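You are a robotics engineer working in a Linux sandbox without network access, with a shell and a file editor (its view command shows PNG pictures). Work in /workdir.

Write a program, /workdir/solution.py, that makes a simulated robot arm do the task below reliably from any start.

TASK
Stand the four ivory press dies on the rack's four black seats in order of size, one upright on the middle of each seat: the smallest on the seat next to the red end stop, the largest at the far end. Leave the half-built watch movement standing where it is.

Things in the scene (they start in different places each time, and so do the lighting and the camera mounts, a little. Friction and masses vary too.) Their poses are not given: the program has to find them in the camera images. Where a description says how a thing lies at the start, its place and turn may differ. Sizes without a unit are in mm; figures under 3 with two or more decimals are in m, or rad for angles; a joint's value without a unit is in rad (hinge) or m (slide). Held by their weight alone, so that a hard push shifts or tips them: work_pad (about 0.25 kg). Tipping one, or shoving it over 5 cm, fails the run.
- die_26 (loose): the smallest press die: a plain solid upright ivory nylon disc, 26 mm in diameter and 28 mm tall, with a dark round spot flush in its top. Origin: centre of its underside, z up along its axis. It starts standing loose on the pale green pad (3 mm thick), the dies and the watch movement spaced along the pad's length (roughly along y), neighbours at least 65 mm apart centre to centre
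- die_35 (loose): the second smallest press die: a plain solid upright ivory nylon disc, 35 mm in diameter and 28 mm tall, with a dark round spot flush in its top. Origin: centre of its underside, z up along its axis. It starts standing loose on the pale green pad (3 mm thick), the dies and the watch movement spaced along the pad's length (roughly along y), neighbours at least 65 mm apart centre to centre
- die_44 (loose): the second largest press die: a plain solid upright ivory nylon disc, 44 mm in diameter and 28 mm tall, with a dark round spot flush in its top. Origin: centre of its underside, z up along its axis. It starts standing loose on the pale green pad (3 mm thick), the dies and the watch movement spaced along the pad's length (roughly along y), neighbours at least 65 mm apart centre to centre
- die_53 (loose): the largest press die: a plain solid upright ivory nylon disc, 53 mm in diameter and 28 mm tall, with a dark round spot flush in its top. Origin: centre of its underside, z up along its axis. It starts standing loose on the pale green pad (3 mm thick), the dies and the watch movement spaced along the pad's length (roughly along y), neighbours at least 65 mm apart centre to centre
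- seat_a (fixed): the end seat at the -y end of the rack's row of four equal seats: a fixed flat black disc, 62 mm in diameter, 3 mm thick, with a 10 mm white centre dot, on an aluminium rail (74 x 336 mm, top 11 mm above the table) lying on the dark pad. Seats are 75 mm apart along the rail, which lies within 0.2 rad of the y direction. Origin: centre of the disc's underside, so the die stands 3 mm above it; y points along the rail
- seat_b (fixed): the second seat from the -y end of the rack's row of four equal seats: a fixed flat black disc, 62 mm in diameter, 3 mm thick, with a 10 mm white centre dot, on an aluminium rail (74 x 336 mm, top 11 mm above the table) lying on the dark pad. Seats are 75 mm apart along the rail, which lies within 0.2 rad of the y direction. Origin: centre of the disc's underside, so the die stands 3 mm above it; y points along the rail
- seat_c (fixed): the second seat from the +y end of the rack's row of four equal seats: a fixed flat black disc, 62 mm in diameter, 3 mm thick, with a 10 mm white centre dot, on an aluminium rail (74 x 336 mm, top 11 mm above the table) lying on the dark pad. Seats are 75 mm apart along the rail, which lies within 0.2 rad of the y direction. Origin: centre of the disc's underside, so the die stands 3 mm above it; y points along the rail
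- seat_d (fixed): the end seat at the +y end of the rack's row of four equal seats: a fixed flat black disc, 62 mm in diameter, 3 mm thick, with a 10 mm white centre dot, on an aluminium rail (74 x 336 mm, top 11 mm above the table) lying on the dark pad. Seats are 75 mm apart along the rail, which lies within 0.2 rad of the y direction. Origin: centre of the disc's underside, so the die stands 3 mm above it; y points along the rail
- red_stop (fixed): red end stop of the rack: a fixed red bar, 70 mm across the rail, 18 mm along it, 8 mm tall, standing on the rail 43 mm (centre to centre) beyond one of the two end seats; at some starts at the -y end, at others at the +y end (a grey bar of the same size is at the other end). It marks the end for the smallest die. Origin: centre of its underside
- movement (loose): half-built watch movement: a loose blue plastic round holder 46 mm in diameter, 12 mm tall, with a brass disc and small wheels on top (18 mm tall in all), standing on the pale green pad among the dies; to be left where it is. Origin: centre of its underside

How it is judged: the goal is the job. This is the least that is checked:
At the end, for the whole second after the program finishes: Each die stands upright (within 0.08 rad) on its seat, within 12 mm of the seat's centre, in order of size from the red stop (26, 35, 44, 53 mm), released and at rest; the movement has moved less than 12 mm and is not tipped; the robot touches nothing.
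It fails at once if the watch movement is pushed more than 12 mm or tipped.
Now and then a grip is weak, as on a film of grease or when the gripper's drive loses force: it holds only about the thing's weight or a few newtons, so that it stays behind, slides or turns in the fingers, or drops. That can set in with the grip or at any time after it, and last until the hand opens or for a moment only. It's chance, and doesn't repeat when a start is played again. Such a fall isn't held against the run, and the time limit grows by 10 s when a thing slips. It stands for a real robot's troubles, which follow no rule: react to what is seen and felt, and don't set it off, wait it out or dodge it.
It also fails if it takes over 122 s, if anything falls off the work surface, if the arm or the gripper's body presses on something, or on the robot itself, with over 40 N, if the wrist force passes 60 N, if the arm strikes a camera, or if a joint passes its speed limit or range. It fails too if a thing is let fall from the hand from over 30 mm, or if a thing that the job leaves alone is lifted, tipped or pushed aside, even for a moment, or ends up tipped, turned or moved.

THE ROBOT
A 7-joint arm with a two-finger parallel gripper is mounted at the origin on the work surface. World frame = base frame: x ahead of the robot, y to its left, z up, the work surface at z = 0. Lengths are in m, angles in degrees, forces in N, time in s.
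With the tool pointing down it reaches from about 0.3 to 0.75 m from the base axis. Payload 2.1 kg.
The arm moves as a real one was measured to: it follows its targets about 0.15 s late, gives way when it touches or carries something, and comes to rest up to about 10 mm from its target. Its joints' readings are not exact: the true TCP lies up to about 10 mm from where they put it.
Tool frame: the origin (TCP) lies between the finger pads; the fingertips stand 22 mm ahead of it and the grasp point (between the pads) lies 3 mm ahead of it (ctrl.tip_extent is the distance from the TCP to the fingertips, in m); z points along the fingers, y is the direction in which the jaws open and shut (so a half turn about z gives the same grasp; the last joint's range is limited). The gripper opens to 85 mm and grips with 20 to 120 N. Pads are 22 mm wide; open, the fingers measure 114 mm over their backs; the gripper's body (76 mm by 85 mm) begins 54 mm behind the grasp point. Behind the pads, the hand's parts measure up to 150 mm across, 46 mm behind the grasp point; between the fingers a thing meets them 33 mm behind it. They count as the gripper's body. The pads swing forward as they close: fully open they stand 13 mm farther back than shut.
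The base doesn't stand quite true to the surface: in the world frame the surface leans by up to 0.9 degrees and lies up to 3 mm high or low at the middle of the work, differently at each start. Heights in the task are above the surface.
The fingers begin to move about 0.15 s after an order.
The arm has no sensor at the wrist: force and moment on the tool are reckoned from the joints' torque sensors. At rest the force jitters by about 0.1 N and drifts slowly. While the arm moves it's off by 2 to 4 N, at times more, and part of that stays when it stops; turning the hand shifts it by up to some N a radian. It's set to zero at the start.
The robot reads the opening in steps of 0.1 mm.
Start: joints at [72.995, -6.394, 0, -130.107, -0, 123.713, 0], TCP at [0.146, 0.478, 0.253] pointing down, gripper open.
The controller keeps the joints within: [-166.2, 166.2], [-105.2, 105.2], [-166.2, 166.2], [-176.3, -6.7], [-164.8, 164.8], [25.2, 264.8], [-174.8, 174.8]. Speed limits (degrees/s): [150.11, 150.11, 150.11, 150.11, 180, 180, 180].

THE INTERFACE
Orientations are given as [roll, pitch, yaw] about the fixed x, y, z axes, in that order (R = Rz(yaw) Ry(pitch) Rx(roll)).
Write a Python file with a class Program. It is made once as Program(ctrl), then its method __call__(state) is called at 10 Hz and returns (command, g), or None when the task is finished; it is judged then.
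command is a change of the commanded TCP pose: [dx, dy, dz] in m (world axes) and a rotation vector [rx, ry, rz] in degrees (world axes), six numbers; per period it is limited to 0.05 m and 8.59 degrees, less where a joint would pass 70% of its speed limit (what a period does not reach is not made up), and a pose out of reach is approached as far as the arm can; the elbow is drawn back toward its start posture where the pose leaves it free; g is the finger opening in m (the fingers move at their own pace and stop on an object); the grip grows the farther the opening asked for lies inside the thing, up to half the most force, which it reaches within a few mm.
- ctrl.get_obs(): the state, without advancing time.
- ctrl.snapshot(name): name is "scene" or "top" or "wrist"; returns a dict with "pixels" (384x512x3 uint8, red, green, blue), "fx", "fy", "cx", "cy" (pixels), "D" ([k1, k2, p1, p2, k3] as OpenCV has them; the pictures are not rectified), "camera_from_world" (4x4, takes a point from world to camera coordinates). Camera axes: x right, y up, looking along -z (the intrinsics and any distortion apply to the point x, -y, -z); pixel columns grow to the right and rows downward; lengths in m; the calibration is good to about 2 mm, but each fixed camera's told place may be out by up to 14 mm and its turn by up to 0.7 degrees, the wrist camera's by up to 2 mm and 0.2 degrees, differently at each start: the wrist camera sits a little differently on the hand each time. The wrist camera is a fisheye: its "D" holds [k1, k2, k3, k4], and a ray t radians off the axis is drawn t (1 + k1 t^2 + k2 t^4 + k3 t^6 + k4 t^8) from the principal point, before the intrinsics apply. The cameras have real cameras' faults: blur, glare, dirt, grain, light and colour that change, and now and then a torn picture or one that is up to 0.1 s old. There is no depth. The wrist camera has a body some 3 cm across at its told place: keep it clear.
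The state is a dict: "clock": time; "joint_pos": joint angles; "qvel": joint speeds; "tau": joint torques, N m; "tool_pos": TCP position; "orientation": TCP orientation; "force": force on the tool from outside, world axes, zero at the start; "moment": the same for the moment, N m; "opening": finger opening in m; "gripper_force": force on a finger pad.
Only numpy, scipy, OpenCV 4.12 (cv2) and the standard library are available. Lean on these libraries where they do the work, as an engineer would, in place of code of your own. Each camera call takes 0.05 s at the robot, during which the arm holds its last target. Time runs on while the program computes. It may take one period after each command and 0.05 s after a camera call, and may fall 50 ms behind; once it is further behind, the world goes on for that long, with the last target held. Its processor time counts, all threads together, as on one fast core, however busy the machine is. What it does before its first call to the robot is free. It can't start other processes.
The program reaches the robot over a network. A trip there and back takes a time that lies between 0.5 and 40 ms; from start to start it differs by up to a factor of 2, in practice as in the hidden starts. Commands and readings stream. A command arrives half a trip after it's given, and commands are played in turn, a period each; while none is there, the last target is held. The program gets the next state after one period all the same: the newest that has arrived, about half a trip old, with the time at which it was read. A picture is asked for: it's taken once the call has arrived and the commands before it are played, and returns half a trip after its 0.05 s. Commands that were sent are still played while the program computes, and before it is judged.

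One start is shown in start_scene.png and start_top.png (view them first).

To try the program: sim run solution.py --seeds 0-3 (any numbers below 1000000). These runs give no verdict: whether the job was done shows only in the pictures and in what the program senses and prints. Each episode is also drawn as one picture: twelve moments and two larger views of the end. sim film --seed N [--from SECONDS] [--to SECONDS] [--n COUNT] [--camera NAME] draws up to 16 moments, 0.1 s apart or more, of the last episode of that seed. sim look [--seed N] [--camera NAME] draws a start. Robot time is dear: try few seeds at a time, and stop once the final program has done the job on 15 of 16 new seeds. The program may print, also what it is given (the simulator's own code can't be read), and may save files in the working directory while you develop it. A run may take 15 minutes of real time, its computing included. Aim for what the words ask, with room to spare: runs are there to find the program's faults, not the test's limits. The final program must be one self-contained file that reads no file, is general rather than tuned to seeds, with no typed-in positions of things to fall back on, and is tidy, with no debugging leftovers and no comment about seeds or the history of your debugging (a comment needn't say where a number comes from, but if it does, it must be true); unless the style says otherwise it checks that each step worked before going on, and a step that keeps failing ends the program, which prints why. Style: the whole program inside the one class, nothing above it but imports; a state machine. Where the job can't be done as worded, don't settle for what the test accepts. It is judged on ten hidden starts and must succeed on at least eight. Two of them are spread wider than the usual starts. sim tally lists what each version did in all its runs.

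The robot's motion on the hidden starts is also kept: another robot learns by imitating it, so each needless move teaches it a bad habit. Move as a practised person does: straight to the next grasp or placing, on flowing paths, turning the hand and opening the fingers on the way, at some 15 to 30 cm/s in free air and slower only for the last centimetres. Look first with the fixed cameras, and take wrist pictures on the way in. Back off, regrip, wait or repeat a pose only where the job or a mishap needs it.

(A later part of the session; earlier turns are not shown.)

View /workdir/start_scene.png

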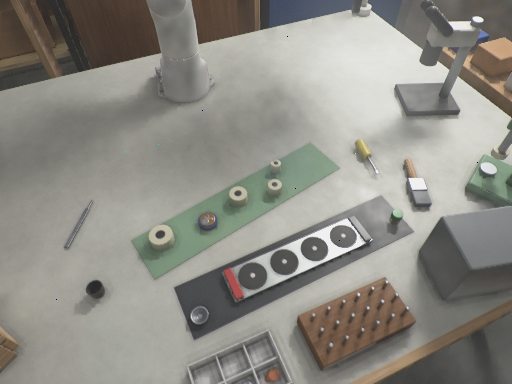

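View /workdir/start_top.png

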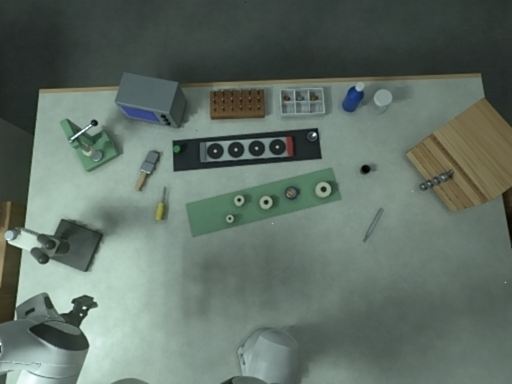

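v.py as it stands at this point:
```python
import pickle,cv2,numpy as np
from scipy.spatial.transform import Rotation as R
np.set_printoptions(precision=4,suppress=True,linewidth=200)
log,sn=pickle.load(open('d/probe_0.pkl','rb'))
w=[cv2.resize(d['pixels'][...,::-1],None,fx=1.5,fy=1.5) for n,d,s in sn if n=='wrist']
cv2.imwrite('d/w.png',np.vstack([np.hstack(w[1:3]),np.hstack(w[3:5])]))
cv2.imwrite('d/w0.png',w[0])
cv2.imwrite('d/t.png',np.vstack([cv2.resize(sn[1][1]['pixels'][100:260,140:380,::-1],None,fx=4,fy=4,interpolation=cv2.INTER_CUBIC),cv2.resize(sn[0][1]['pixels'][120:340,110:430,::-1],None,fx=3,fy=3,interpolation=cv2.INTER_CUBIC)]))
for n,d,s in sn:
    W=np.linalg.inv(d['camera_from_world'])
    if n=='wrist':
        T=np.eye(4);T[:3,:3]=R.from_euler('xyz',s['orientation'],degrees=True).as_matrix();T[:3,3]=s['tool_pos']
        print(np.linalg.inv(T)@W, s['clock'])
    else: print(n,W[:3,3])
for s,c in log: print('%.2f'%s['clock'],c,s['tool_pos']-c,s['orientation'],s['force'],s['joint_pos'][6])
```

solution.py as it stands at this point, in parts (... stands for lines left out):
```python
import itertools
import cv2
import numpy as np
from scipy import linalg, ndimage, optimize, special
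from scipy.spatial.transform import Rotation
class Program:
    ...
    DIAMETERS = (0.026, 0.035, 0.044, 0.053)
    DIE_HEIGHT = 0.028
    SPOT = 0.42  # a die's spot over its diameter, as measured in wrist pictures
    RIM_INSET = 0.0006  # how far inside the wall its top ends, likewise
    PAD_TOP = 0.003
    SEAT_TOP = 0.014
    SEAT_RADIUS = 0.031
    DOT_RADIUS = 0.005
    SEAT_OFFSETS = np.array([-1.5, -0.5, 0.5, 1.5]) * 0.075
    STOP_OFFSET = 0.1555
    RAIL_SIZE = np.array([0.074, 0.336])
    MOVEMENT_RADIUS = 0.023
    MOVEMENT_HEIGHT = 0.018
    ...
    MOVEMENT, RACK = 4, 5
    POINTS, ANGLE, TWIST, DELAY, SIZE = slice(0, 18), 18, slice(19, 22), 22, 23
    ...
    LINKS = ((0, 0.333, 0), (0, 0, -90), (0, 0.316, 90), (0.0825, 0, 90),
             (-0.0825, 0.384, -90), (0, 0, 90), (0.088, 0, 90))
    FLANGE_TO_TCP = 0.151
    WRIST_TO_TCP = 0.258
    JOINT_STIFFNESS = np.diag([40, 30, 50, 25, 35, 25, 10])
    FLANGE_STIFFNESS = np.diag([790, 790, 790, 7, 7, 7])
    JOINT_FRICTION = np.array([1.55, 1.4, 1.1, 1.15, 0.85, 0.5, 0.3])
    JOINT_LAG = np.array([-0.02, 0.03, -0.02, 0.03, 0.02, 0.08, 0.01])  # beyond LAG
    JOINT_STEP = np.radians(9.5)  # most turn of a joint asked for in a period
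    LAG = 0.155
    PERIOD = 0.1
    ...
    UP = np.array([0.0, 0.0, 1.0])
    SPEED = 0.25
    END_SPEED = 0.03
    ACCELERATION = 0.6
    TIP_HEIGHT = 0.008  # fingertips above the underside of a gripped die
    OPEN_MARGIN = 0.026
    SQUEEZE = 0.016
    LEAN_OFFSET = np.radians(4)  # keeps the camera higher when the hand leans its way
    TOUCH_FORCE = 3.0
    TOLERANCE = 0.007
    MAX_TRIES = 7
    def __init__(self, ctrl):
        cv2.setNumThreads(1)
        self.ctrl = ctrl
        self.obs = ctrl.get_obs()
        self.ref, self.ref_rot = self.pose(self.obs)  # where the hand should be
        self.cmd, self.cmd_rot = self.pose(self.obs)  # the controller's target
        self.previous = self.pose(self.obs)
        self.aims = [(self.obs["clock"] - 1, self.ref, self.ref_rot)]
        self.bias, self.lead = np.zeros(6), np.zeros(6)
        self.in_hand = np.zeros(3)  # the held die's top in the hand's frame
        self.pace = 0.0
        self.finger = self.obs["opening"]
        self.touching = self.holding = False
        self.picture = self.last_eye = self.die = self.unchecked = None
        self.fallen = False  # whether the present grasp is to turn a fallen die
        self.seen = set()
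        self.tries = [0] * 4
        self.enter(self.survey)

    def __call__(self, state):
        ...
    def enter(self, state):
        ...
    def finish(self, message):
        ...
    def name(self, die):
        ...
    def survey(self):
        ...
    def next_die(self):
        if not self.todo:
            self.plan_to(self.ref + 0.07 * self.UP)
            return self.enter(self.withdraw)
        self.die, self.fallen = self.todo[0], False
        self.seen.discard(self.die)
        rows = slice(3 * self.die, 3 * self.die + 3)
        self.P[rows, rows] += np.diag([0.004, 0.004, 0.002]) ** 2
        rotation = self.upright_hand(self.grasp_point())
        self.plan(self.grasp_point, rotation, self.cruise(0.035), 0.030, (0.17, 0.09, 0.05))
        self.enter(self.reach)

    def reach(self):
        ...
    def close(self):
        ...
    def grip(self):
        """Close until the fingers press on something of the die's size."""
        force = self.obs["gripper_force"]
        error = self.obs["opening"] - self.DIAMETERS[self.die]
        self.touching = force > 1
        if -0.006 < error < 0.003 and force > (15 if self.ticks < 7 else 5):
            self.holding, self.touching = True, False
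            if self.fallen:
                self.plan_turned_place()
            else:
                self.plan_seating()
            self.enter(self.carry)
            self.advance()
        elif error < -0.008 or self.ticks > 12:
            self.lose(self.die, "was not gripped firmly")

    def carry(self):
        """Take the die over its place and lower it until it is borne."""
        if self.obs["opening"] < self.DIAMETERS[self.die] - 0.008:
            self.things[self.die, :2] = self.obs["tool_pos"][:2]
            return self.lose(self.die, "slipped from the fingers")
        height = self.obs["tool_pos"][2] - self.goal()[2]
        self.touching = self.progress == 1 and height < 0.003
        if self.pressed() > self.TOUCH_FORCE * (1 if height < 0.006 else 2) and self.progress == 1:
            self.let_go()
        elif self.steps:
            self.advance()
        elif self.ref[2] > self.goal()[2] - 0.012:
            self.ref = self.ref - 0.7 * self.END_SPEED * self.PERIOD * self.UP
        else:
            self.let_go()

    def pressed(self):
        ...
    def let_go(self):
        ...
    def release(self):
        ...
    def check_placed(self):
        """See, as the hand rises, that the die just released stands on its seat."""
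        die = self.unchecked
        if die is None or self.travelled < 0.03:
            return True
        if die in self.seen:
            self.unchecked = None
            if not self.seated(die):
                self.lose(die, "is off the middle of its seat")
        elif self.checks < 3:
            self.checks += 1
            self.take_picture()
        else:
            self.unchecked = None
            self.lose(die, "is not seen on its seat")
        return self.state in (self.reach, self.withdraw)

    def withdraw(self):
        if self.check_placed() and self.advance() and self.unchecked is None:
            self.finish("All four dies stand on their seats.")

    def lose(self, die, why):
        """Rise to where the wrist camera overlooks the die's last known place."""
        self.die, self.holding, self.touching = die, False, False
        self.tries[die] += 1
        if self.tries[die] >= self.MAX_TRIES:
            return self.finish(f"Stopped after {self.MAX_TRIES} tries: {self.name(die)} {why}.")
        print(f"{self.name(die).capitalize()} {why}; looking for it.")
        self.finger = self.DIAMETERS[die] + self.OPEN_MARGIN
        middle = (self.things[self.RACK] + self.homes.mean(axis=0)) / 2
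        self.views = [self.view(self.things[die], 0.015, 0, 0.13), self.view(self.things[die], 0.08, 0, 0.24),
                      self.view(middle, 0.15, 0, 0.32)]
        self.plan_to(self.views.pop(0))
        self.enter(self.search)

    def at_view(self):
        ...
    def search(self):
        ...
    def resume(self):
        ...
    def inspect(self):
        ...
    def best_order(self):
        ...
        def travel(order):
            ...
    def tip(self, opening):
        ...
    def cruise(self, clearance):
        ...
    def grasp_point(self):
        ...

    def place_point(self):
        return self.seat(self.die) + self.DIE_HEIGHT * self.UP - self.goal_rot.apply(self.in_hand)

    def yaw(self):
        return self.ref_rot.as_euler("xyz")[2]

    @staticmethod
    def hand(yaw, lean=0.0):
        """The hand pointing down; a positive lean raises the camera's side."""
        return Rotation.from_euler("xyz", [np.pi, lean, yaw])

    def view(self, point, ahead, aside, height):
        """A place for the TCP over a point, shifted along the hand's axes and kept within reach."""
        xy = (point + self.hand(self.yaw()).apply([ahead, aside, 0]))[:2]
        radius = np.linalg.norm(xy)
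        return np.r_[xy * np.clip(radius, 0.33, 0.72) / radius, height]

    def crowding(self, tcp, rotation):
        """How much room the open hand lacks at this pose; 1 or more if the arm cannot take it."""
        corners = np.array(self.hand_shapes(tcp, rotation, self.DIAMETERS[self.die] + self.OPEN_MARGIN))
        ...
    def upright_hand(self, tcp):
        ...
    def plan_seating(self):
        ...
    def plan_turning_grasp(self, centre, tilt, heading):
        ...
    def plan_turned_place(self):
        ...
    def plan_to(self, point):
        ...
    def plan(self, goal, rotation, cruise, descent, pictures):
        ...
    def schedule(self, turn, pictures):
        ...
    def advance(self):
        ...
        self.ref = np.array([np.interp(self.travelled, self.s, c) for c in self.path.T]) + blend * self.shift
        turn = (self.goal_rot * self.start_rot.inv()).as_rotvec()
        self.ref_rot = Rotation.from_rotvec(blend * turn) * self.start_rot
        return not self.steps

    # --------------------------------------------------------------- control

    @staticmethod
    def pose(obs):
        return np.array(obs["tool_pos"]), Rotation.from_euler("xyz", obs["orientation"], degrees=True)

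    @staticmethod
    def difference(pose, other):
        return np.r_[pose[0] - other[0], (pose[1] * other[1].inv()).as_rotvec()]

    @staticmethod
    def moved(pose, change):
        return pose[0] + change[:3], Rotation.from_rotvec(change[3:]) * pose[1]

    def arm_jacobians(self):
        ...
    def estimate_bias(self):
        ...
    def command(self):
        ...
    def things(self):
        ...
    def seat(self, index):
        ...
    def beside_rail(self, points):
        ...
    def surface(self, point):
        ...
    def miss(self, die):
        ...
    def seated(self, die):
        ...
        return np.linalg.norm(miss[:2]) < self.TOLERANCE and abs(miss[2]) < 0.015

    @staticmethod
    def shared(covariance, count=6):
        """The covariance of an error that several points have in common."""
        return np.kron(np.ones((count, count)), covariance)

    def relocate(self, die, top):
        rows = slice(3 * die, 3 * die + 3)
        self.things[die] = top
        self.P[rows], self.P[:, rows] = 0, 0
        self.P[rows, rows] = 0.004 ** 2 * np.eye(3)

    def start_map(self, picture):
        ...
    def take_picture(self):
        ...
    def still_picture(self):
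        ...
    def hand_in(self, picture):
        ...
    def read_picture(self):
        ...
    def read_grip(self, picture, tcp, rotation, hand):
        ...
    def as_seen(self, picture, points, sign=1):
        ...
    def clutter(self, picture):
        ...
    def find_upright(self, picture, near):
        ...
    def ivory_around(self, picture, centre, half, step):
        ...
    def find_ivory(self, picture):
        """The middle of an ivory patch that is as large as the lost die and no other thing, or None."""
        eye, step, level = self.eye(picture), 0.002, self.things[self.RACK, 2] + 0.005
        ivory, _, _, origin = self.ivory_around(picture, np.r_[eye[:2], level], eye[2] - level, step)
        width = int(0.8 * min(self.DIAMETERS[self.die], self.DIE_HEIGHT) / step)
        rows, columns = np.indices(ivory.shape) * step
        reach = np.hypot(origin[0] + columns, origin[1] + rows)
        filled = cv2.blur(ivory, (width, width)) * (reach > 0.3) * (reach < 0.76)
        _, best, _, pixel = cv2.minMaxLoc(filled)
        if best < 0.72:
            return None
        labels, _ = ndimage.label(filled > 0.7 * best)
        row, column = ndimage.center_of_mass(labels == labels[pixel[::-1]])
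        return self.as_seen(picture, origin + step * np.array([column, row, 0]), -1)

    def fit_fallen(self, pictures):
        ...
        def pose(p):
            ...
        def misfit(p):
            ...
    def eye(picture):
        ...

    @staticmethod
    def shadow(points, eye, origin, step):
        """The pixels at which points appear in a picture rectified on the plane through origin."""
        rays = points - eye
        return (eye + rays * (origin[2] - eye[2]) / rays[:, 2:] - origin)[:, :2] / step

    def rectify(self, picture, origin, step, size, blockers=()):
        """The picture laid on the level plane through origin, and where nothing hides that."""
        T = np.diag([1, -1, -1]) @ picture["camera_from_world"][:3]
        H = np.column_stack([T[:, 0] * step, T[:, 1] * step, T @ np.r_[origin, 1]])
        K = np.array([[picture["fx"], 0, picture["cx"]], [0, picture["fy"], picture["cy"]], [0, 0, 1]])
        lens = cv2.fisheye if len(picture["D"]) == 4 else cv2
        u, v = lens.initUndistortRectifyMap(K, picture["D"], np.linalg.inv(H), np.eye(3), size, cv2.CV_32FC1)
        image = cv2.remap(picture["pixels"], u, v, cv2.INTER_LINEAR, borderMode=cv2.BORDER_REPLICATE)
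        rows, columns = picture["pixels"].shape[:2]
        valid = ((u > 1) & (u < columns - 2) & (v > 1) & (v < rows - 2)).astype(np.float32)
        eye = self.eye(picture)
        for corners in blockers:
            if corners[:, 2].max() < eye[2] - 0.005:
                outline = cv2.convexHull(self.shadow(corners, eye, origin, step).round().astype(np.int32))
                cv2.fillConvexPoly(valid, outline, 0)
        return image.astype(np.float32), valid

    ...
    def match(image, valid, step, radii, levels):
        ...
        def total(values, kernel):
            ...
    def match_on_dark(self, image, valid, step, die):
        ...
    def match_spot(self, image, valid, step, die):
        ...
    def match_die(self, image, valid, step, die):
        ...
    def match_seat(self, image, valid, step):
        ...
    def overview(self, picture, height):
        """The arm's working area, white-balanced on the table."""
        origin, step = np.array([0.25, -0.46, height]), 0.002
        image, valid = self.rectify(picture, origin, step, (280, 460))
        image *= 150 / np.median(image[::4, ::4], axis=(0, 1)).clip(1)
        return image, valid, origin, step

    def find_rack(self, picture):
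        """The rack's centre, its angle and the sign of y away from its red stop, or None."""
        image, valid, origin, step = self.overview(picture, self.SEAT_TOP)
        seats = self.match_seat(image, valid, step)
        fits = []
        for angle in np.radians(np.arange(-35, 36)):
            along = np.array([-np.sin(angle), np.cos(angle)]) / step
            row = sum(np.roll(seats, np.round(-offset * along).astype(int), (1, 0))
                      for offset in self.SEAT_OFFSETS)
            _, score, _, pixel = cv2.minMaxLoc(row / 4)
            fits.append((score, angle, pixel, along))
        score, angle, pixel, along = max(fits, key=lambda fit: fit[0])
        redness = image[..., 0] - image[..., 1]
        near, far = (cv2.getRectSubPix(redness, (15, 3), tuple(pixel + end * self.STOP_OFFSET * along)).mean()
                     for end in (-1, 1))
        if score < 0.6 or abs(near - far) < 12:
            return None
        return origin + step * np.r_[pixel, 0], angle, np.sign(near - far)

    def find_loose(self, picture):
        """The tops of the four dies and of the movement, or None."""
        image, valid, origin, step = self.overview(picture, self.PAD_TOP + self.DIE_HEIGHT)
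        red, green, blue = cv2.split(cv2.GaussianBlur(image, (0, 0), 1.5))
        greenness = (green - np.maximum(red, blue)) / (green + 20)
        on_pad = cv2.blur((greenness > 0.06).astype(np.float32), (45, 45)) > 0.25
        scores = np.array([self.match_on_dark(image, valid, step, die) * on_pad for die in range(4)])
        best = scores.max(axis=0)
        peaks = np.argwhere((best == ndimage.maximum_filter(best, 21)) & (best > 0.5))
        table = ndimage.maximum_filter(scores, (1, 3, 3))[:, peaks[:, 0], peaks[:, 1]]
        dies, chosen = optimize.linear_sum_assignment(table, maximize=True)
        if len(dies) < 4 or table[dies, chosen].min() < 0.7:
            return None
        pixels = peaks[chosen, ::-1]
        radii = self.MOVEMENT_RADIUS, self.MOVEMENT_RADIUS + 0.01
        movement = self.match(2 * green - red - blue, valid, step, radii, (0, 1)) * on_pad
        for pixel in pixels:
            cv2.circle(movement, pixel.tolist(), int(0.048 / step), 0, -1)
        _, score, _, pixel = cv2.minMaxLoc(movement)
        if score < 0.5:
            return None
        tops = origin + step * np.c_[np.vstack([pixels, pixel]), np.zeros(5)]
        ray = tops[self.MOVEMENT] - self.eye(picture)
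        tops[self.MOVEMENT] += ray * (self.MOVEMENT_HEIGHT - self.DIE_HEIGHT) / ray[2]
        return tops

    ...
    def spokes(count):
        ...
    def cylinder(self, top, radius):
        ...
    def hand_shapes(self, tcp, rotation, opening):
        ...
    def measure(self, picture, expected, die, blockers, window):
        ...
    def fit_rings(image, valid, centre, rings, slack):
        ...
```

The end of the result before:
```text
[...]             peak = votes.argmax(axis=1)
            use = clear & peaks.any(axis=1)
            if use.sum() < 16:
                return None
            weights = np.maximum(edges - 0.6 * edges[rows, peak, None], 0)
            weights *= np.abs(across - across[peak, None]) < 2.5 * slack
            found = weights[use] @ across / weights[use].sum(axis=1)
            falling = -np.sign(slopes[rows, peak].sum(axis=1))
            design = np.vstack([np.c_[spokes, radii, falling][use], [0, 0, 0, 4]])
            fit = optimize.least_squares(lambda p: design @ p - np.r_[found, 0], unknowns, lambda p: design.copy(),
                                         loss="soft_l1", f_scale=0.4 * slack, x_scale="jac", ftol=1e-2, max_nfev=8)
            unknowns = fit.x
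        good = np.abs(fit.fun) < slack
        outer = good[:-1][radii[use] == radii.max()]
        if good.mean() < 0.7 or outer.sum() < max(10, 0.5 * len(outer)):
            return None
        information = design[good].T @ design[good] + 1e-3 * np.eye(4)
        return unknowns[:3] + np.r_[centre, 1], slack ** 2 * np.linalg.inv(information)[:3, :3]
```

```bash
cd /workdir; python3 - <<'E'
s=open('solution.py').read()
def rep(a,b,n=1):
    global s
    assert s.count(a)==n,(s.count(a),a)
    s=s.replace(a,b)
rep('''            self.holding, self.touching = True, False
''','''            self.holding, self.touching, self.gripped_at = True, False, self.obs["opening"]
''')
rep('''        if self.obs["opening"] < self.DIAMETERS[self.die] - 0.008:
            self.things[self.die, :2] = self.obs["tool_pos"][:2]
''','''        if self.obs["opening"] < min(self.gripped_at, self.DIAMETERS[self.die] - 0.003) - 0.003:
            self.things[self.die, :2] = self.obs["tool_pos"][:2]
            self.knocked |= len(self.todo) < 4 and self.beside_rail(self.obs["tool_pos"]) < 0.05
''')
rep('''        if self.pressed() > self.TOUCH_FORCE * (1 if height < 0.006 else 2) and self.progress == 1:''','''        borne = self.pressed() > self.TOUCH_FORCE * (1 if height < 0.006 else 2)
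        if borne and self.progress == 1 and height < 0.022:''')
rep('''        self.seen = set()
''','''        self.knocked = False  # whether a falling die may have hit a seated one
        self.seen = set()
''')
rep('''        if not self.todo:
            self.plan_to(self.ref + 0.07''','''        if not self.todo and self.knocked:
            self.plan_to(self.view(self.things[self.RACK], 0.11, 0, 0.2))
            return self.enter(self.review)
        if not self.todo:
            self.plan_to(self.ref + 0.07''')
rep('''        rows = slice(3 * self.die, 3 * self.die + 3)
        self.P[rows, rows] += np.diag([0.004, 0.004, 0.002]) ** 2
''','''        self.doubt(self.die, 0.004)
''')
rep('''    def relocate(self''','''    def doubt(self, die, sigma):
        rows = slice(3 * die, 3 * die + 3)
        self.P[rows, rows] += np.diag([sigma, sigma, 0.002]) ** 2

    def relocate(self''')
rep("        return self.state in (self.reach, self.withdraw)\n","        return self.state not in (self.search, None)\n")
rep('''    def lose(self''','''    def review(self):
        """After a fall near the rack, see that all four dies still stand on their seats."""
        if not self.at_view():
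            return
        self.seen, self.unchecked, self.knocked = set(), None, False
        for die in range(4):
            self.doubt(die, 0.006)
        self.picture = self.still_picture()
        self.read_picture()
        amiss = [die for die in range(4) if die not in self.seen or not self.seated(die)]
        if amiss:
            self.knocked = len(amiss) > 1
            self.lose(amiss[0], "may have been knocked")
        else:
            self.finish("All four dies stand on their seats.")

    def lose(self''')
rep('''        middle = (self.things''','''        self.ref = np.r_[self.ref[:2], max(self.ref[2], self.obs["tool_pos"][2])]
        middle = (self.things''')
rep("np.arange(-35, 36)","np.arange(-55, 56)")
rep('''np.array([0.25, -0.46, height]), 0.002
        image, valid = self.rectify(picture, origin, step, (280, 460))
''','''np.array([0.2, -0.52, height]), 0.002
        image, valid = self.rectify(picture, origin, step, (310, 520))
''')
rep('''        scores = np.array([self.match_on''','''        on_pad &= self.in_reach(origin, step, on_pad.shape)
        scores = np.array([self.match_on''')
rep('''        rows, columns = np.indices(ivory.shape) * step
        reach = np.hypot(origin[0] + columns, origin[1] + rows)
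        filled = cv2.blur(ivory, (width, width)) * (reach > 0.3) * (reach < 0.76)
''','''        filled = cv2.blur(ivory, (width, width)) * self.in_reach(origin, step, ivory.shape)
''')
rep('''    def rectify(self''','''    @staticmethod
    def in_reach(origin, step, shape):
        """Which pixels of a rectified picture the arm can get to."""
        rows, columns = np.indices(shape) * step
        radius = np.hypot(origin[0] + columns, origin[1] + rows)
        return (radius > 0.27) & (radius < 0.79)

    def rectify(self''')
open('solution.py','w').write(s)
import pickle,glob,numpy as np,cv2
# free-motion force margins
R=[];C=[]
for f in '17cb c7cf 8151 b6ae b56b 61dc fb7f c72e 7640 0e19 5d17 5c55 7037 3f89'.split():
    K=pickle.load(open(glob.glob('d/r%s*'%f)[0],'rb'))['ticks'];F=[k['st']['force'][2] for k in K]
    for i,k in enumerate(K[9:],9):
        h=(k['st']['tool_pos']-k['goal'])[2];p=F[i]-np.median(F[i-8:i+1])
        if k['state']=='reach' and k['rem']<.03:R.append(p)
        if k['state']=='carry' and k['rem']<.02 and h>.008:C.append(p)
print(np.sort(R)[-5:].round(1),len(R),np.sort(C)[-5:].round(1),len(C))
S=pickle.load(open(glob.glob('d/rd500*')[0],'rb'))['snaps'];A=np.zeros((3,3));b=np.zeros(3)
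for i,uv in ((2,(79,150)),(3,(104,146)),(4,(122,169))):
    d=S[i][1];K=np.array([[d['fx'],0,d['cx']],[0,d['fy'],d['cy']],[0,0,1]]);x=cv2.fisheye.undistortPoints(np.array([[uv]],float),K,d['D'])[0,0]
    W=np.linalg.inv(d['camera_from_world']);r=W[:3,:3]@[x[0],-x[1],-1];r/=np.linalg.norm(r);P=np.eye(3)-np.outer(r,r);A+=P;b+=P@W[:3,3]
print('bottle cap',np.linalg.solve(A,b))
E
mkdir -p d/looks; for s in $(seq 100 159); do p=$(sim look --seed $s --camera top | awk '/picture/{print $2}'); mv $p d/looks/$s.png; done
cat > sv.py <<'E'
import pickle,glob,numpy as np,cv2,time
src=open('solution.py').read().replace("        if len(dies) < 4 or","        self.t=(table,dies,chosen)\n        if len(dies) < 4 or").replace("        if score < 0.6 or abs","        self.r=(score,near-far)\n        if score < 0.6 or abs").replace("        if score < 0.5:\n            return None\n        tops","        self.m=score\n        if score < 0.5:\n            return None\n        tops")
ns={};exec(src,ns);log,sn=pickle.load(open('d/probe_0.pkl','rb'))
class C:
    tip_extent=.022
    def get_obs(s): return log[0][0]
O=[]
for f in sorted(glob.glob('d/looks/*.png')):
    p=ns['Program'](C());t=time.process_time();ok=p.start_map(dict(sn[1][1],pixels=cv2.imread(f)[...,::-1].copy()));T,d,c=p.t
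    if not ok: print(f,'FAIL',p.r,T.round(2));continue
    rest=np.delete(T,c,1)
    O.append((p.r[0],abs(p.r[1]),T[d,c].min(),(T[d,c]-(T[:,c]-np.eye(4)).max(0)).min(),(T[d,c]-rest.max(1)).min() if rest.size else 1,p.m,np.degrees(p.x[18]),time.process_time()-t))
O=np.array(O);np.set_printoptions(precision=2,suppress=True);print(len(O),'rack red die sizemargin restmargin mv angle cpu\n',O.min(0),'\n',O.max(0))
E
OMP_NUM_THREADS=1 python3 sv.py
```

```text
[2.2 2.2 2.2 2.3 2.8] 466 [2.3 2.4 2.4 2.5 2.6] 333
bottle cap [0.47870305 0.30714003 0.02989018]
d/looks/115.png FAIL (0.9308411478996277, np.float32(-46.967663)) [[ 0.62  0.93 -0.07]
 [ 0.6   0.45  0.69]
 [ 0.19  0.    0.94]
 [-0.14 -0.28  0.64]]
59 rack red die sizemargin restmargin mv angle cpu
 [  0.86  38.97   0.81   0.08   0.14   0.89 -28.     0.29] 
 [ 0.95 83.51  0.93  0.25  1.    0.94 26.    0.37]
```

```bash
cd /workdir; python3 -c "
import cv2;cv2.imwrite('d/a.png',cv2.resize(cv2.imread('d/looks/115.png')[80:300,110:410],None,fx=4,fy=4,interpolation=cv2.INTER_CUBIC))"
```

View /workdir/d/a.png

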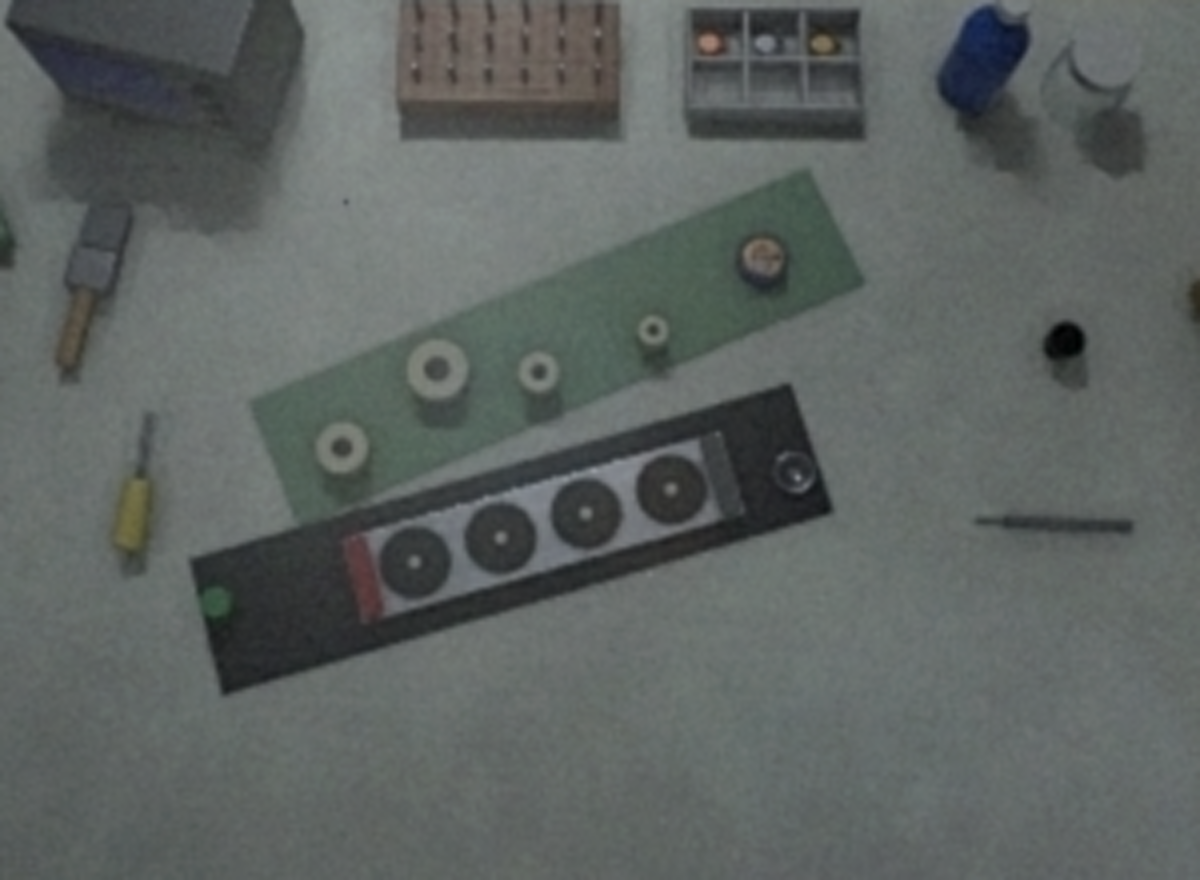

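```bash
cd /workdir; python3 - <<'E'
s=open('solution.py').read()
a="        on_pad = cv2.blur((greenness > 0.06).astype(np.float32), (45, 45)) > 0.25\n"
assert a in s
s=s.replace(a,"        pad = greenness > 0.4 * np.percentile(greenness, 97)\n        on_pad = cv2.blur(pad.astype(np.float32), (45, 45)) > 0.2\n")
open('solution.py','w').write(s)
E
OMP_NUM_THREADS=1 python3 sv.py; mkdir -p d/lk2; for i in 2 4 6 8 10 12 14 16 18 20 22 24; do cp pics/look_$i.png d/lk2/; done; sed 's#d/looks#d/lk2#; s#sn\[1\]\[1\]#sn[0][1]#' sv.py > sv2.py; OMP_NUM_THREADS=1 python3 sv2.py; sed -n 345,765p solution.py
```

```text
60 rack red die sizemargin restmargin mv angle cpu
 [  0.86  38.97   0.81   0.08   0.14   0.89 -28.     0.29] 
 [ 0.95 83.51  0.93  0.25  1.    0.94 26.    0.33]
d/lk2/look_10.png FAIL (0.8673515319824219, np.float32(80.433815)) [[ 0.47 -0.34  0.94 -0.15  0.45]
 [ 0.95  0.12  0.48  0.58  0.63]
 [ 0.64  0.6   0.02  0.94  0.29]
 [ 0.24  0.96 -0.24  0.63 -0.04]]
d/lk2/look_16.png FAIL (0.8551036715507507, np.float32(74.55821)) [[ 0.58  0.69  0.51 -0.28 -0.03]
 [ 0.95  0.35  0.4   0.21  0.57]
 [ 0.58  0.07  0.13  0.71  0.81]
 [ 0.2  -0.05 -0.09  0.94  0.62]]
d/lk2/look_20.png FAIL (0.741815984249115, np.float32(-11.634581)) [[ 0.95  0.38  0.43 -0.53 -0.17]
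 [ 0.53  0.74  0.92 -0.12  0.4 ]
 [ 0.05  0.46  0.59  0.49  0.78]
 [-0.21  0.11  0.18  0.87  0.6 ]]
d/lk2/look_8.png FAIL (0.8837613463401794, np.float32(-51.18263)) [[ 0.64  0.64  0.55 -0.06 -0.33]
 [ 0.76  0.25  0.59  0.69  0.15]
 [ 0.33 -0.05  0.2   0.89  0.71]
 [-0.   -0.18 -0.12  0.51  0.98]]
8 rack red die sizemargin restmargin mv angle cpu
 [  0.73  21.94   0.78   0.1    0.17   0.78 -13.     0.29] 
 [ 0.93 83.77  0.93  0.25  1.    0.9  27.    0.3 ]
    def yaw(self):
        return self.ref_rot.as_euler("xyz")[2]

    @staticmethod
    def hand(yaw, lean=0.0):
        """The hand pointing down; a positive lean raises the camera's side."""
        return Rotation.from_euler("xyz", [np.pi, lean, yaw])

    def view(self, point, ahead, aside, height):
        """A place for the TCP over a point, shifted along the hand's axes and kept within reach."""
        xy = (point + self.hand(self.yaw()).apply([ahead, aside, 0]))[:2]
        radius = np.linalg.norm(xy)
        return np.r_[xy * np.clip(radius, 0.33, 0.72) / radius, height]

    def crowding(self, tcp, rotation):
        """How much room the open hand lacks at this pose; 1 or more if the arm cannot take it."""
        corners = np.array(self.hand_shapes(tcp, rotation, self.DIAMETERS[self.die] + self.OPEN_MARGIN))
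        camera = tcp + rotation.apply(np.linalg.inv(self.camera_from_hand)[:3, 3]) - 0.02 * self.UP
        points = np.vstack([((corners[:, :, None] + corners[:, None]) / 2).reshape(-1, 3), camera])
        radii = [diameter / 2 for diameter in self.DIAMETERS] + [self.MOVEMENT_RADIUS]
        gaps = [(np.linalg.norm((points - top)[:, :2], axis=1) - radius, points[:, 2] - top[2])
                for i, (top, radius) in enumerate(zip(self.things, radii)) if i != self.die]
        gaps.append((self.beside_rail(points), points[:, 2] - self.things[self.RACK, 2] + 0.008))
        lack = sum(max(0, 0.016 - np.maximum(beside, above).min()) for beside, above in gaps)
        wrist = tcp - rotation.apply([0, 0, self.WRIST_TO_TCP])
        last_joint = np.arctan2(tcp[1], tcp[0]) - rotation.as_euler("xyz")[2]
        # Leaning toward the base brings the wrist near its singularity; leaning away costs reach.
        lack += 0.3 * (rotation.apply(self.UP)[:2] @ tcp[:2] / np.linalg.norm(tcp[:2])) ** 4
        return lack + (not 0.24 < np.linalg.norm(wrist[:2]) < 0.78 or not -2.6 < last_joint < 0.8)

    def upright_hand(self, tcp):
        """The hand square to the rail, or turned as little from that as gives the fingers room."""
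        square = np.pi / 2 + self.x[self.ANGLE]
        wanted = np.clip(self.yaw(), square - 0.2, square + 0.2)
        turn = min(np.radians(np.arange(-90, 91, 10)),
                   key=lambda turn: self.crowding(tcp, self.hand(wanted + turn)) + 0.003 * abs(turn))
        return self.hand(wanted + turn)

    def plan_seating(self):
        position, rotation = self.pose(self.obs)
        self.in_hand[::2] = rotation.inv().apply(self.things[self.die] - position)[::2]
        self.as_gripped = self.in_hand.copy()
        if not self.tries[self.die]:
            self.homes[self.die] = self.things[self.die]
        rotation = self.upright_hand(self.place_point())
        self.plan(self.place_point, rotation, self.cruise(0.025 + self.TIP_HEIGHT), 0.020, (0.15, 0.08, 0.035))

    def plan_turning_grasp(self, centre, tilt, heading):
        """Plan to grip a fallen die, the hand leaning toward its spot by half the turn to come.

        Where the hand cannot lean that way, the die is first only moved and swung round.
        """
        diameter = self.DIAMETERS[self.die]
        wanted = min(tilt if tilt < np.radians(125) else tilt - np.pi / 2, np.pi / 2)
        headings = np.radians(np.arange(0, 360, 15)) if tilt > np.radians(160) else [heading]
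        options = []
        for turn, towards, side in itertools.product((wanted, 0.0), headings, (1, -1)):
            # Grip so near the fingertips that the pads' lowest corner clears the surface.
            depth = (min(diameter, self.DIE_HEIGHT) / 2 - 0.0045 - 0.011 * np.sin(turn / 2)) / np.cos(turn / 2)
            in_hand = np.array([0, self.in_hand[1], self.tip(diameter) - depth])
            rotation = self.hand(towards + (side < 0) * np.pi, side * turn / 2 + self.LEAN_OFFSET)
            tcp = centre - rotation.apply(in_hand)
            cost = self.crowding(tcp, rotation) + 0.003 * (rotation * self.ref_rot.inv()).magnitude()
            options.append((cost + 0.02 * (turn == 0), turn, side, in_hand, tcp, rotation))
        cost, self.turn, self.side, self.in_hand, tcp, rotation = min(options, key=lambda option: option[0])
        self.fallen, self.tilt_after = True, tilt - self.turn
        self.seen.add(self.die)
        self.plan(lambda: tcp, rotation, self.cruise(0.035), 0.035, ())
        return cost < 1

    def plan_turned_place(self):
        """Plan to set the die down, turned, at the roomiest of the dies' first places."""
        height = (self.DIAMETERS[self.die] * np.sin(self.tilt_after)
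                  + self.DIE_HEIGHT * abs(np.cos(self.tilt_after))) / 2
        others = np.delete(self.things[:self.RACK], self.die, axis=0)
        # The hand needs room both to set the die down and for the next grasp.
        leans = self.side * np.array([-self.turn, min(self.tilt_after, np.pi / 2)]) / 2 + self.LEAN_OFFSET
        options = []
        for home, yaw in itertools.product(self.homes, np.radians(np.arange(0, 151, 15))):
            centre = home + (height - self.DIE_HEIGHT) * self.UP
            rotations = [self.hand(yaw, lean) for lean in leans]
            poses = [(centre - rotation.apply(self.in_hand), rotation) for rotation in rotations]
            cost = sum(self.crowding(*pose) for pose in poses) + 0.003 * abs(yaw - self.yaw())
            cost += max(0, 0.08 - np.linalg.norm((others - home)[:, :2], axis=1).min())
            options.append((cost + 0.01 * np.linalg.norm(home - self.ref), *poses[0]))
        _, tcp, rotation = min(options, key=lambda option: option[0])
        self.plan(lambda: tcp, rotation, self.cruise(0.035), 0.020, ())

    def plan_to(self, point):
        self.plan(lambda: point, self.hand(self.yaw()), point[2], 0.0, ())

    def plan(self, goal, rotation, cruise, descent, pictures):
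        """Lay a path that rises to the cruise height, crosses and descends on goal().

        The last `descent` of it is vertical and slow. Wrist pictures are taken
        at the given distances from its end.
        """
        self.goal, self.descent = goal, descent
        self.start_rot, self.goal_rot = self.ref_rot, rotation
        start, end = self.ref, goal()
        span = np.linalg.norm((end - start)[:2])
        cruise = max(min(cruise, max(start[2], end[2]) + 0.025 + span), end[2] + descent)
        first, second = np.r_[start[:2], max(cruise, start[2])], np.r_[end[:2], cruise]
        lifted = start + min(0.02, first[2] - start[2]) * self.UP
        cut = (second - first) * min(0.5, 0.08 / (span + 1e-6))
        u = np.linspace(0, 1, 30)[:, None]
        rounding = np.hstack([(1 - u) ** 2, 2 * u * (1 - u), u ** 2])
        points = np.vstack([start, rounding @ [lifted, first, first + cut],
                            rounding @ [second - cut, second, end + descent * self.UP], end])
        knots = np.r_[0, np.cumsum(np.linalg.norm(np.diff(points, axis=0), axis=1) + 1e-9)]
        self.crossing = knots[1], knots[-2]
        self.s = np.linspace(0, knots[-1], 200)
        self.path = np.column_stack([np.interp(self.s, knots, c) for c in points.T])
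        turn = (self.goal_rot * self.start_rot.inv()).magnitude()
        self.steps, self.pictures = self.schedule(turn, pictures)
        self.shift, self.loads = np.zeros(3), []
        self.travelled, self.remaining, self.progress, self.waited = 0.0, self.s[-1], 0.0, 0

    def schedule(self, turn, pictures):
        """The distance along the path at each period, and where the pictures fall."""
        s, ds = self.s, self.s[1]
        bend = np.linalg.norm(np.gradient(np.gradient(self.path, ds, axis=0), ds, axis=0), axis=1)
        speed = np.sqrt(self.ACCELERATION / (ndimage.uniform_filter1d(bend, 7) + 1e-6))
        speed = np.minimum(speed, min(self.SPEED, 0.7 * (np.ptp(self.crossing) + 0.01) / (turn + 1e-6)))
        if self.descent:
            creep = 0.008 if self.holding else 0.0
            speed = np.minimum(speed, self.END_SPEED + 2.2 * (s[-1] - creep - s).clip(0))
        speed[[0, -1]] = 0.02
        speed = np.sqrt(np.min(speed ** 2 + 2 * self.ACCELERATION * np.abs(s[:, None] - s), axis=1))
        times = np.r_[0, np.cumsum(2 * ds / (speed[1:] + speed[:-1]))]
        wanted = [np.interp(s[-1] - d, s, times) for d in pictures if s[-1] - d > 0.05]
        ticks, shots = [0.0], []
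        while ticks[-1] < times[-1]:
            if wanted and ticks[-1] + 1.5 * self.PERIOD > wanted[0]:
                # The target is held during a picture; longer steps around it keep the pace.
                wanted.pop(0)
                shots.append(ticks[-1] + 1.25 * self.PERIOD)
                ticks += [shots[-1], shots[-1] + 1.25 * self.PERIOD]
            else:
                ticks.append(ticks[-1] + self.PERIOD)
        return list(np.interp(ticks[1:], times, s)), list(np.interp(shots, times, s))

    def advance(self):
        """Move one period along the path; true once its end is reached."""
        if self.pictures and self.travelled >= self.pictures[0]:
            self.pictures.pop(0)
            self.take_picture()
        step = self.steps.pop(0) - self.travelled if self.steps else 0.0
        self.travelled += step
        self.remaining = self.s[-1] - self.travelled
        self.progress = np.interp(self.travelled, self.crossing, [0, 1])
        blend = self.progress ** 2 * (3 - 2 * self.progress)
        share = 2 * step / (self.remaining - self.descent) if self.progress < 1 else 1
        self.shift += min(share, 0.6) * (self.goal() - self.path[-1] - self.shift)
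        self.ref = np.array([np.interp(self.travelled, self.s, c) for c in self.path.T]) + blend * self.shift
        turn = (self.goal_rot * self.start_rot.inv()).as_rotvec()
        self.ref_rot = Rotation.from_rotvec(blend * turn) * self.start_rot
        return not self.steps

    # --------------------------------------------------------------- control

    @staticmethod
    def pose(obs):
        return np.array(obs["tool_pos"]), Rotation.from_euler("xyz", obs["orientation"], degrees=True)

    @staticmethod
    def difference(pose, other):
        return np.r_[pose[0] - other[0], (pose[1] * other[1].inv()).as_rotvec()]

    @staticmethod
    def moved(pose, change):
        return pose[0] + change[:3], Rotation.from_rotvec(change[3:]) * pose[1]

    def arm_jacobians(self):
        """The Jacobians of the TCP and of the flange."""
        origin, frame, joints = np.zeros(3), Rotation.identity(), []
        for (a, d, alpha), angle in zip(self.LINKS, self.obs["joint_pos"]):
            origin = origin + frame.apply([a, 0, 0])
            frame = frame * Rotation.from_euler("XZ", [alpha, angle], degrees=True)
            origin = origin + frame.apply([0, 0, d])
            joints.append((origin, frame.apply(self.UP)))
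        origins, axes = map(np.array, zip(*joints))
        return [np.c_[np.cross(axes, self.obs["tool_pos"] - back * axes[-1] - origins), axes].T
                for back in (0, self.FLANGE_TO_TCP)]

    def estimate_bias(self):
        """Track how far the arm stays from where it was aimed LAG ago."""
        index = np.interp(self.obs["clock"] - self.LAG, [aim[0] for aim in self.aims], range(len(self.aims)))
        early, late = self.aims[int(index)][1:], self.aims[int(np.ceil(index))][1:]
        aimed = self.moved(early, index % 1 * self.difference(late, early))
        error = self.difference(self.pose(self.obs), aimed) - self.bias
        # Errors at speed say little about those at rest, and contact is no error.
        gain = np.repeat([0.35, 0.15], 3) / (1 + (self.pace / 0.1) ** 2)
        if self.touching:
            gain *= [1, 1, 0, 0, 0, 0] if self.state == self.carry else 0
        if np.linalg.norm(self.obs["force"]) < 15:
            limit = np.repeat([0.05, 0.2], 3)
            self.bias = np.clip(self.bias + gain * error, -limit, limit)

    def command(self):
        """The step of the controller's target that keeps the hand on the reference."""
        jacobian, flange = self.arm_jacobians()
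        inverse = np.linalg.pinv(jacobian)
        reference = self.ref, self.ref_rot
        twist = self.difference(reference, self.previous) / self.PERIOD
        self.pace += 0.5 * (np.linalg.norm(twist[:3]) - self.pace)
        rates = inverse @ twist
        self.previous = reference
        stiffness = self.JOINT_STIFFNESS + flange.T @ self.FLANGE_STIFFNESS @ flange
        trail = np.linalg.solve(stiffness, self.JOINT_FRICTION * np.tanh(rates / 0.025)) + self.JOINT_LAG * rates
        self.lead += 0.7 * (jacobian @ trail - self.lead)
        step = self.difference(self.moved(reference, self.lead - self.bias), (self.cmd, self.cmd_rot))
        step /= max(1, np.linalg.norm(step[:3]) / 0.045, np.linalg.norm(step[3:]) / 0.14,
                    np.abs(inverse @ step).max() / self.JOINT_STEP)
        self.cmd, self.cmd_rot = self.moved((self.cmd, self.cmd_rot), step)
        now = max(self.ctrl.get_obs()["clock"], self.aims[-1][0] + 1e-4)
        aim = self.moved((self.cmd, self.cmd_rot), -self.lead)
        self.aims = self.aims[-8:] + [(now, *self.aims[-1][1:]), (now + 0.98 * self.PERIOD, *aim)]
        return np.r_[step[:3], np.degrees(step[3:])]

    # ------------------------------------------------------------------- map

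    @property
    def things(self):
        """Centres of the tops of the dies, of the movement and of the row of seats."""
        return self.x[self.POINTS].reshape(6, 3)

    def seat(self, index):
        angle = self.x[self.ANGLE]
        return self.things[self.RACK] + self.offsets[index] * np.array([-np.sin(angle), np.cos(angle), 0])

    def beside_rail(self, points):
        """How far points lie outside the rail's outline."""
        on_rack = Rotation.from_euler("z", -self.x[self.ANGLE]).apply(points - self.things[self.RACK])
        return (np.abs(on_rack[..., :2]) - self.RAIL_SIZE / 2).max(axis=-1)

    def surface(self, point):
        """About how high the rack, or else the table with its pads, is under a point."""
        return self.things[self.RACK, 2] + self.PAD_TOP / 2 - (
            self.PAD_TOP if self.beside_rail(point) < 0 else self.SEAT_TOP)

    def miss(self, die):
        return self.things[die] - self.DIE_HEIGHT * self.UP - self.seat(die)

    def seated(self, die):
        miss = self.miss(die)
        return np.linalg.norm(miss[:2]) < self.TOLERANCE and abs(miss[2]) < 0.015

    @staticmethod
    def shared(covariance, count=6):
        """The covariance of an error that several points have in common."""
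        return np.kron(np.ones((count, count)), covariance)

    def doubt(self, die, sigma):
        rows = slice(3 * die, 3 * die + 3)
        self.P[rows, rows] += np.diag([sigma, sigma, 0.002]) ** 2

    def relocate(self, die, top):
        rows = slice(3 * die, 3 * die + 3)
        self.things[die] = top
        self.P[rows], self.P[:, rows] = 0, 0
        self.P[rows, rows] = 0.004 ** 2 * np.eye(3)

    def start_map(self, picture):
        rack, loose = self.find_rack(picture), self.find_loose(picture)
        if rack is None or loose is None:
            return False
        centre, angle, direction = rack
        self.offsets, self.homes = direction * self.SEAT_OFFSETS, loose[:4]
        self.x = np.r_[loose.ravel(), centre, angle, 0, 0, 0, 0]
        points = self.shared(np.diag([0.015, 0.015, 0.005]) ** 2) + 0.005 ** 2 * np.eye(18)
        self.P = linalg.block_diag(points, np.diag([0.025, 0.012, 0.012, 0.025, 0.01]) ** 2)
        return True

    def take_picture(self):
        """Take a wrist picture; it is read in the next period, while the arm moves."""
        if self.picture is None:
            picture = self.ctrl.snapshot("wrist")
            after = self.ctrl.get_obs()
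            velocity = (after["tool_pos"] - self.obs["tool_pos"]) / max(after["clock"] - self.obs["clock"], 0.02)
            self.picture = dict(picture, velocity=velocity, opening=after["opening"], holding=self.holding)

    def still_picture(self):
        return dict(self.ctrl.snapshot("wrist"), velocity=np.zeros(3), opening=self.obs["opening"], holding=False)

    def hand_in(self, picture):
        hand = np.linalg.solve(picture["camera_from_world"], self.camera_from_hand)
        return hand[:3, 3], Rotation.from_matrix(hand[:3, :3])

    def read_picture(self):
        """Update the map with the dies and seats that the wrist picture shows best."""
        picture, self.picture = self.picture, None
        eye, (tcp, rotation), velocity = self.eye(picture), self.hand_in(picture), picture["velocity"]
        if self.last_eye is not None:
            drift = self.shared(0.003 ** 2 * np.eye(3)) + 0.003 ** 2 * np.eye(18)
            drift = linalg.block_diag(drift, np.diag([0.003, 0.006, 0.006, 0.006, 0]) ** 2)
            self.P += np.linalg.norm(eye - self.last_eye) * drift
        self.last_eye = eye
        hand = self.hand_shapes(tcp, rotation, picture["opening"])
        tops, held = self.things[:4].copy(), self.die if picture["holding"] else None
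        if held is not None:
            self.read_grip(picture, tcp, rotation, hand)
            tops[held] = tcp + rotation.apply(self.in_hand)
        dies = [self.cylinder(top, diameter / 2) for top, diameter in zip(tops, self.DIAMETERS)]
        targets = [(i, tops[i], i, 0.0) for i in range(4) if i != held]
        targets += [(None, self.seat(i), self.RACK, self.offsets[i]) for i in range(4) if i in self.todo]
        targets.sort(key=lambda t: np.linalg.norm((t[1] - eye)[:2]) - (t[2] in (self.die, self.unchecked)))
        # Now and then a picture is older than its pose.
        timing = 0.02 ** 2 * np.outer(velocity, velocity) + 0.0007 ** 2 * np.eye(3)
        rows, errors, noises = [], [], []
        for die, point, row, offset in targets[:4]:
            if np.linalg.norm((point - eye)[:2]) > 1.2 * (eye[2] - point[2]):
                continue
            H = np.zeros((3, self.SIZE))
            H[:, self.TWIST], H[:, self.DELAY] = np.cross(point - tcp, np.eye(3)), velocity
            expected = point + H @ self.x
            H[:, 3 * row:3 * row + 3] = np.eye(3)
            H[:2, self.ANGLE] = -offset * np.cos(self.x[self.ANGLE]), -offset * np.sin(self.x[self.ANGLE])
            spread = H @ self.P @ H.T + timing
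            window = min(0.05, 0.004 + 3 * np.sqrt(spread[0, 0] + spread[1, 1]))
            others = [shape for i, shape in enumerate(dies) if i != die and tops[i, 2] > point[2] + 0.015]
            found = self.measure(picture, expected, die, hand + others, window)
            if found is not None:
                error = found[0] - expected
                noise = found[1] + 0.015 ** 2 * np.sum((point - tcp) ** 2) * np.eye(3)
                if error @ np.linalg.solve(spread + noise, error) < 20:
                    rows.append(H)
                    errors.append(error)
                    noises.append(noise)
                    self.seen.add(die)
        if rows:
            H = np.vstack(rows)
            S = H @ self.P @ H.T + linalg.block_diag(*noises) + self.shared(timing, len(rows))
            gain = np.linalg.solve(S, H @ self.P).T
            self.x = self.x + gain @ np.concatenate(errors)
            self.P = self.P - gain @ S @ gain.T

    def read_grip(self, picture, tcp, rotation, hand):
        """Update where the die sits between the fingers; it may have slid."""
        found = self.measure(picture, tcp + rotation.apply(self.in_hand), self.die, hand, 0.014)
        if found is None:
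            return
        axes = rotation.as_matrix()
        error, noise = axes.T @ (found[0] - tcp) - self.as_gripped, axes.T @ found[1] @ axes
        prior = np.diag([0.0015, 0.002, 0.002]) ** 2
        if error @ np.linalg.solve(prior + noise, error) > 12:
            prior = np.diag([0.004, 0.002, 0.010]) ** 2
        self.in_hand = self.as_gripped + prior @ np.linalg.solve(prior + noise, error)

    def as_seen(self, picture, points, sign=1):
        """Where points of the map appear, given the hand's error of orientation (or the reverse)."""
        return points + sign * np.cross(self.x[self.TWIST], points - self.hand_in(picture)[0])

    def clutter(self, picture):
        """Points around the hand and around every loose thing but the present die."""
        radii = [diameter / 2 for diameter in self.DIAMETERS] + [self.MOVEMENT_RADIUS]
        things = [self.cylinder(self.as_seen(picture, top), radius + 0.004)
                  for i, (top, radius) in enumerate(zip(self.things, radii)) if i != self.die]
        return self.hand_shapes(*self.hand_in(picture), picture["opening"]) + things

    def find_upright(self, picture, near):
        """Put the lost die back on the map if it stands upright near this point."""
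        level = self.things[self.RACK, 2] + self.DIE_HEIGHT - self.SEAT_TOP / 2
        expected, window = np.r_[near[:2], level], 0.02
        for _ in range(2):
            found = self.measure(picture, expected, self.die, self.clutter(picture), window)
            if found is None:
                return False
            expected, window = found[0], 0.004
        if abs(expected[2] - level) > 0.018 or np.sqrt(found[1][2, 2]) > 0.04 * (self.eye(picture)[2] - level):
            return False
        patch = self.rectify(picture, expected - [0.03, 0.03, 0], 0.001, (61, 61))
        if self.match_spot(*patch, 0.001, self.die)[30, 30] < 0.7:
            return False
        self.relocate(self.die, self.as_seen(picture, expected, -1))
        return True

    def ivory_around(self, picture, centre, half, step):
        """The ivoryness, brightness and validity of a level square, and its origin."""
        origin, size = centre - [half, half, 0], int(2 * half / step)
        image, valid = self.rectify(picture, origin, step, (size, size), self.clutter(picture))
        sample = np.log(picture["pixels"][:240:4, ::4].reshape(-1, 3) + 4.0)
        table = np.median(sample[sample.sum(axis=1) >= np.median(sample.sum(axis=1))], axis=0)
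        red, green, blue = cv2.split(np.log(cv2.GaussianBlur(image, (0, 0), 1) + 4) - table.astype(np.float32))
        yellow = (red + green) / 2 - blue
        ivory = np.clip((yellow - 0.03) / 0.05, 0, 1) * (yellow < 0.45) * (np.abs(green - red - 0.02) < 0.1)
        ivory *= valid * (green > -1.6)
        for operation, width in ((cv2.MORPH_OPEN, 0.005), (cv2.MORPH_CLOSE, 0.55 * self.DIAMETERS[self.die])):
            kernel = cv2.getStructuringElement(cv2.MORPH_ELLIPSE, (int(width / step) | 1,) * 2)
            ivory = cv2.morphologyEx(ivory, operation, kernel)
        return ivory, image[..., 0], valid, origin

    def find_ivory(self, picture):
        """The middle of an ivory patch that is as large as the lost die and no other thing, or None."""
        eye, step, level = self.eye(picture), 0.002, self.things[self.RACK, 2] + 0.005
        ivory, _, _, origin = self.ivory_around(picture, np.r_[eye[:2], level], eye[2] - level, step)
        width = int(0.8 * min(self.DIAMETERS[self.die], self.DIE_HEIGHT) / step)
        filled = cv2.blur(ivory, (width, width)) * self.in_reach(origin, step, ivory.shape)
        _, best, _, pixel = cv2.minMaxLoc(filled)
        if best < 0.72:
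            return None
        labels, _ = ndimage.label(filled > 0.7 * best)
        row, column = ndimage.center_of_mass(labels == labels[pixel[::-1]])
        return self.as_seen(picture, origin + step * np.array([column, row, 0]), -1)

    def fit_fallen(self, pictures):
        """The centre and the axis (toward the spot) of the die whose outline fits the pictures."""
        step, guess, radius = 0.001, self.things[self.die], self.DIAMETERS[self.die] / 2
        views = []
        for picture in pictures:
            seen = self.as_seen(picture, guess)
            ivory, brightness, valid, origin = self.ivory_around(picture, seen, 0.06, step)
            shift = seen - guess
            views.append(((2 * ivory - 1) * valid, brightness, self.eye(picture) - shift, origin - shift))
        circle = np.c_[self.spokes(20), np.zeros(20)]
        ends = np.vstack([radius * circle + side * self.DIE_HEIGHT / 2 * self.UP for side in (-1, 1)])

        def pose(p):
            return guess + 0.01 * p[:3], Rotation.from_euler("yz", p[3:] / 2)

        def misfit(p):
```

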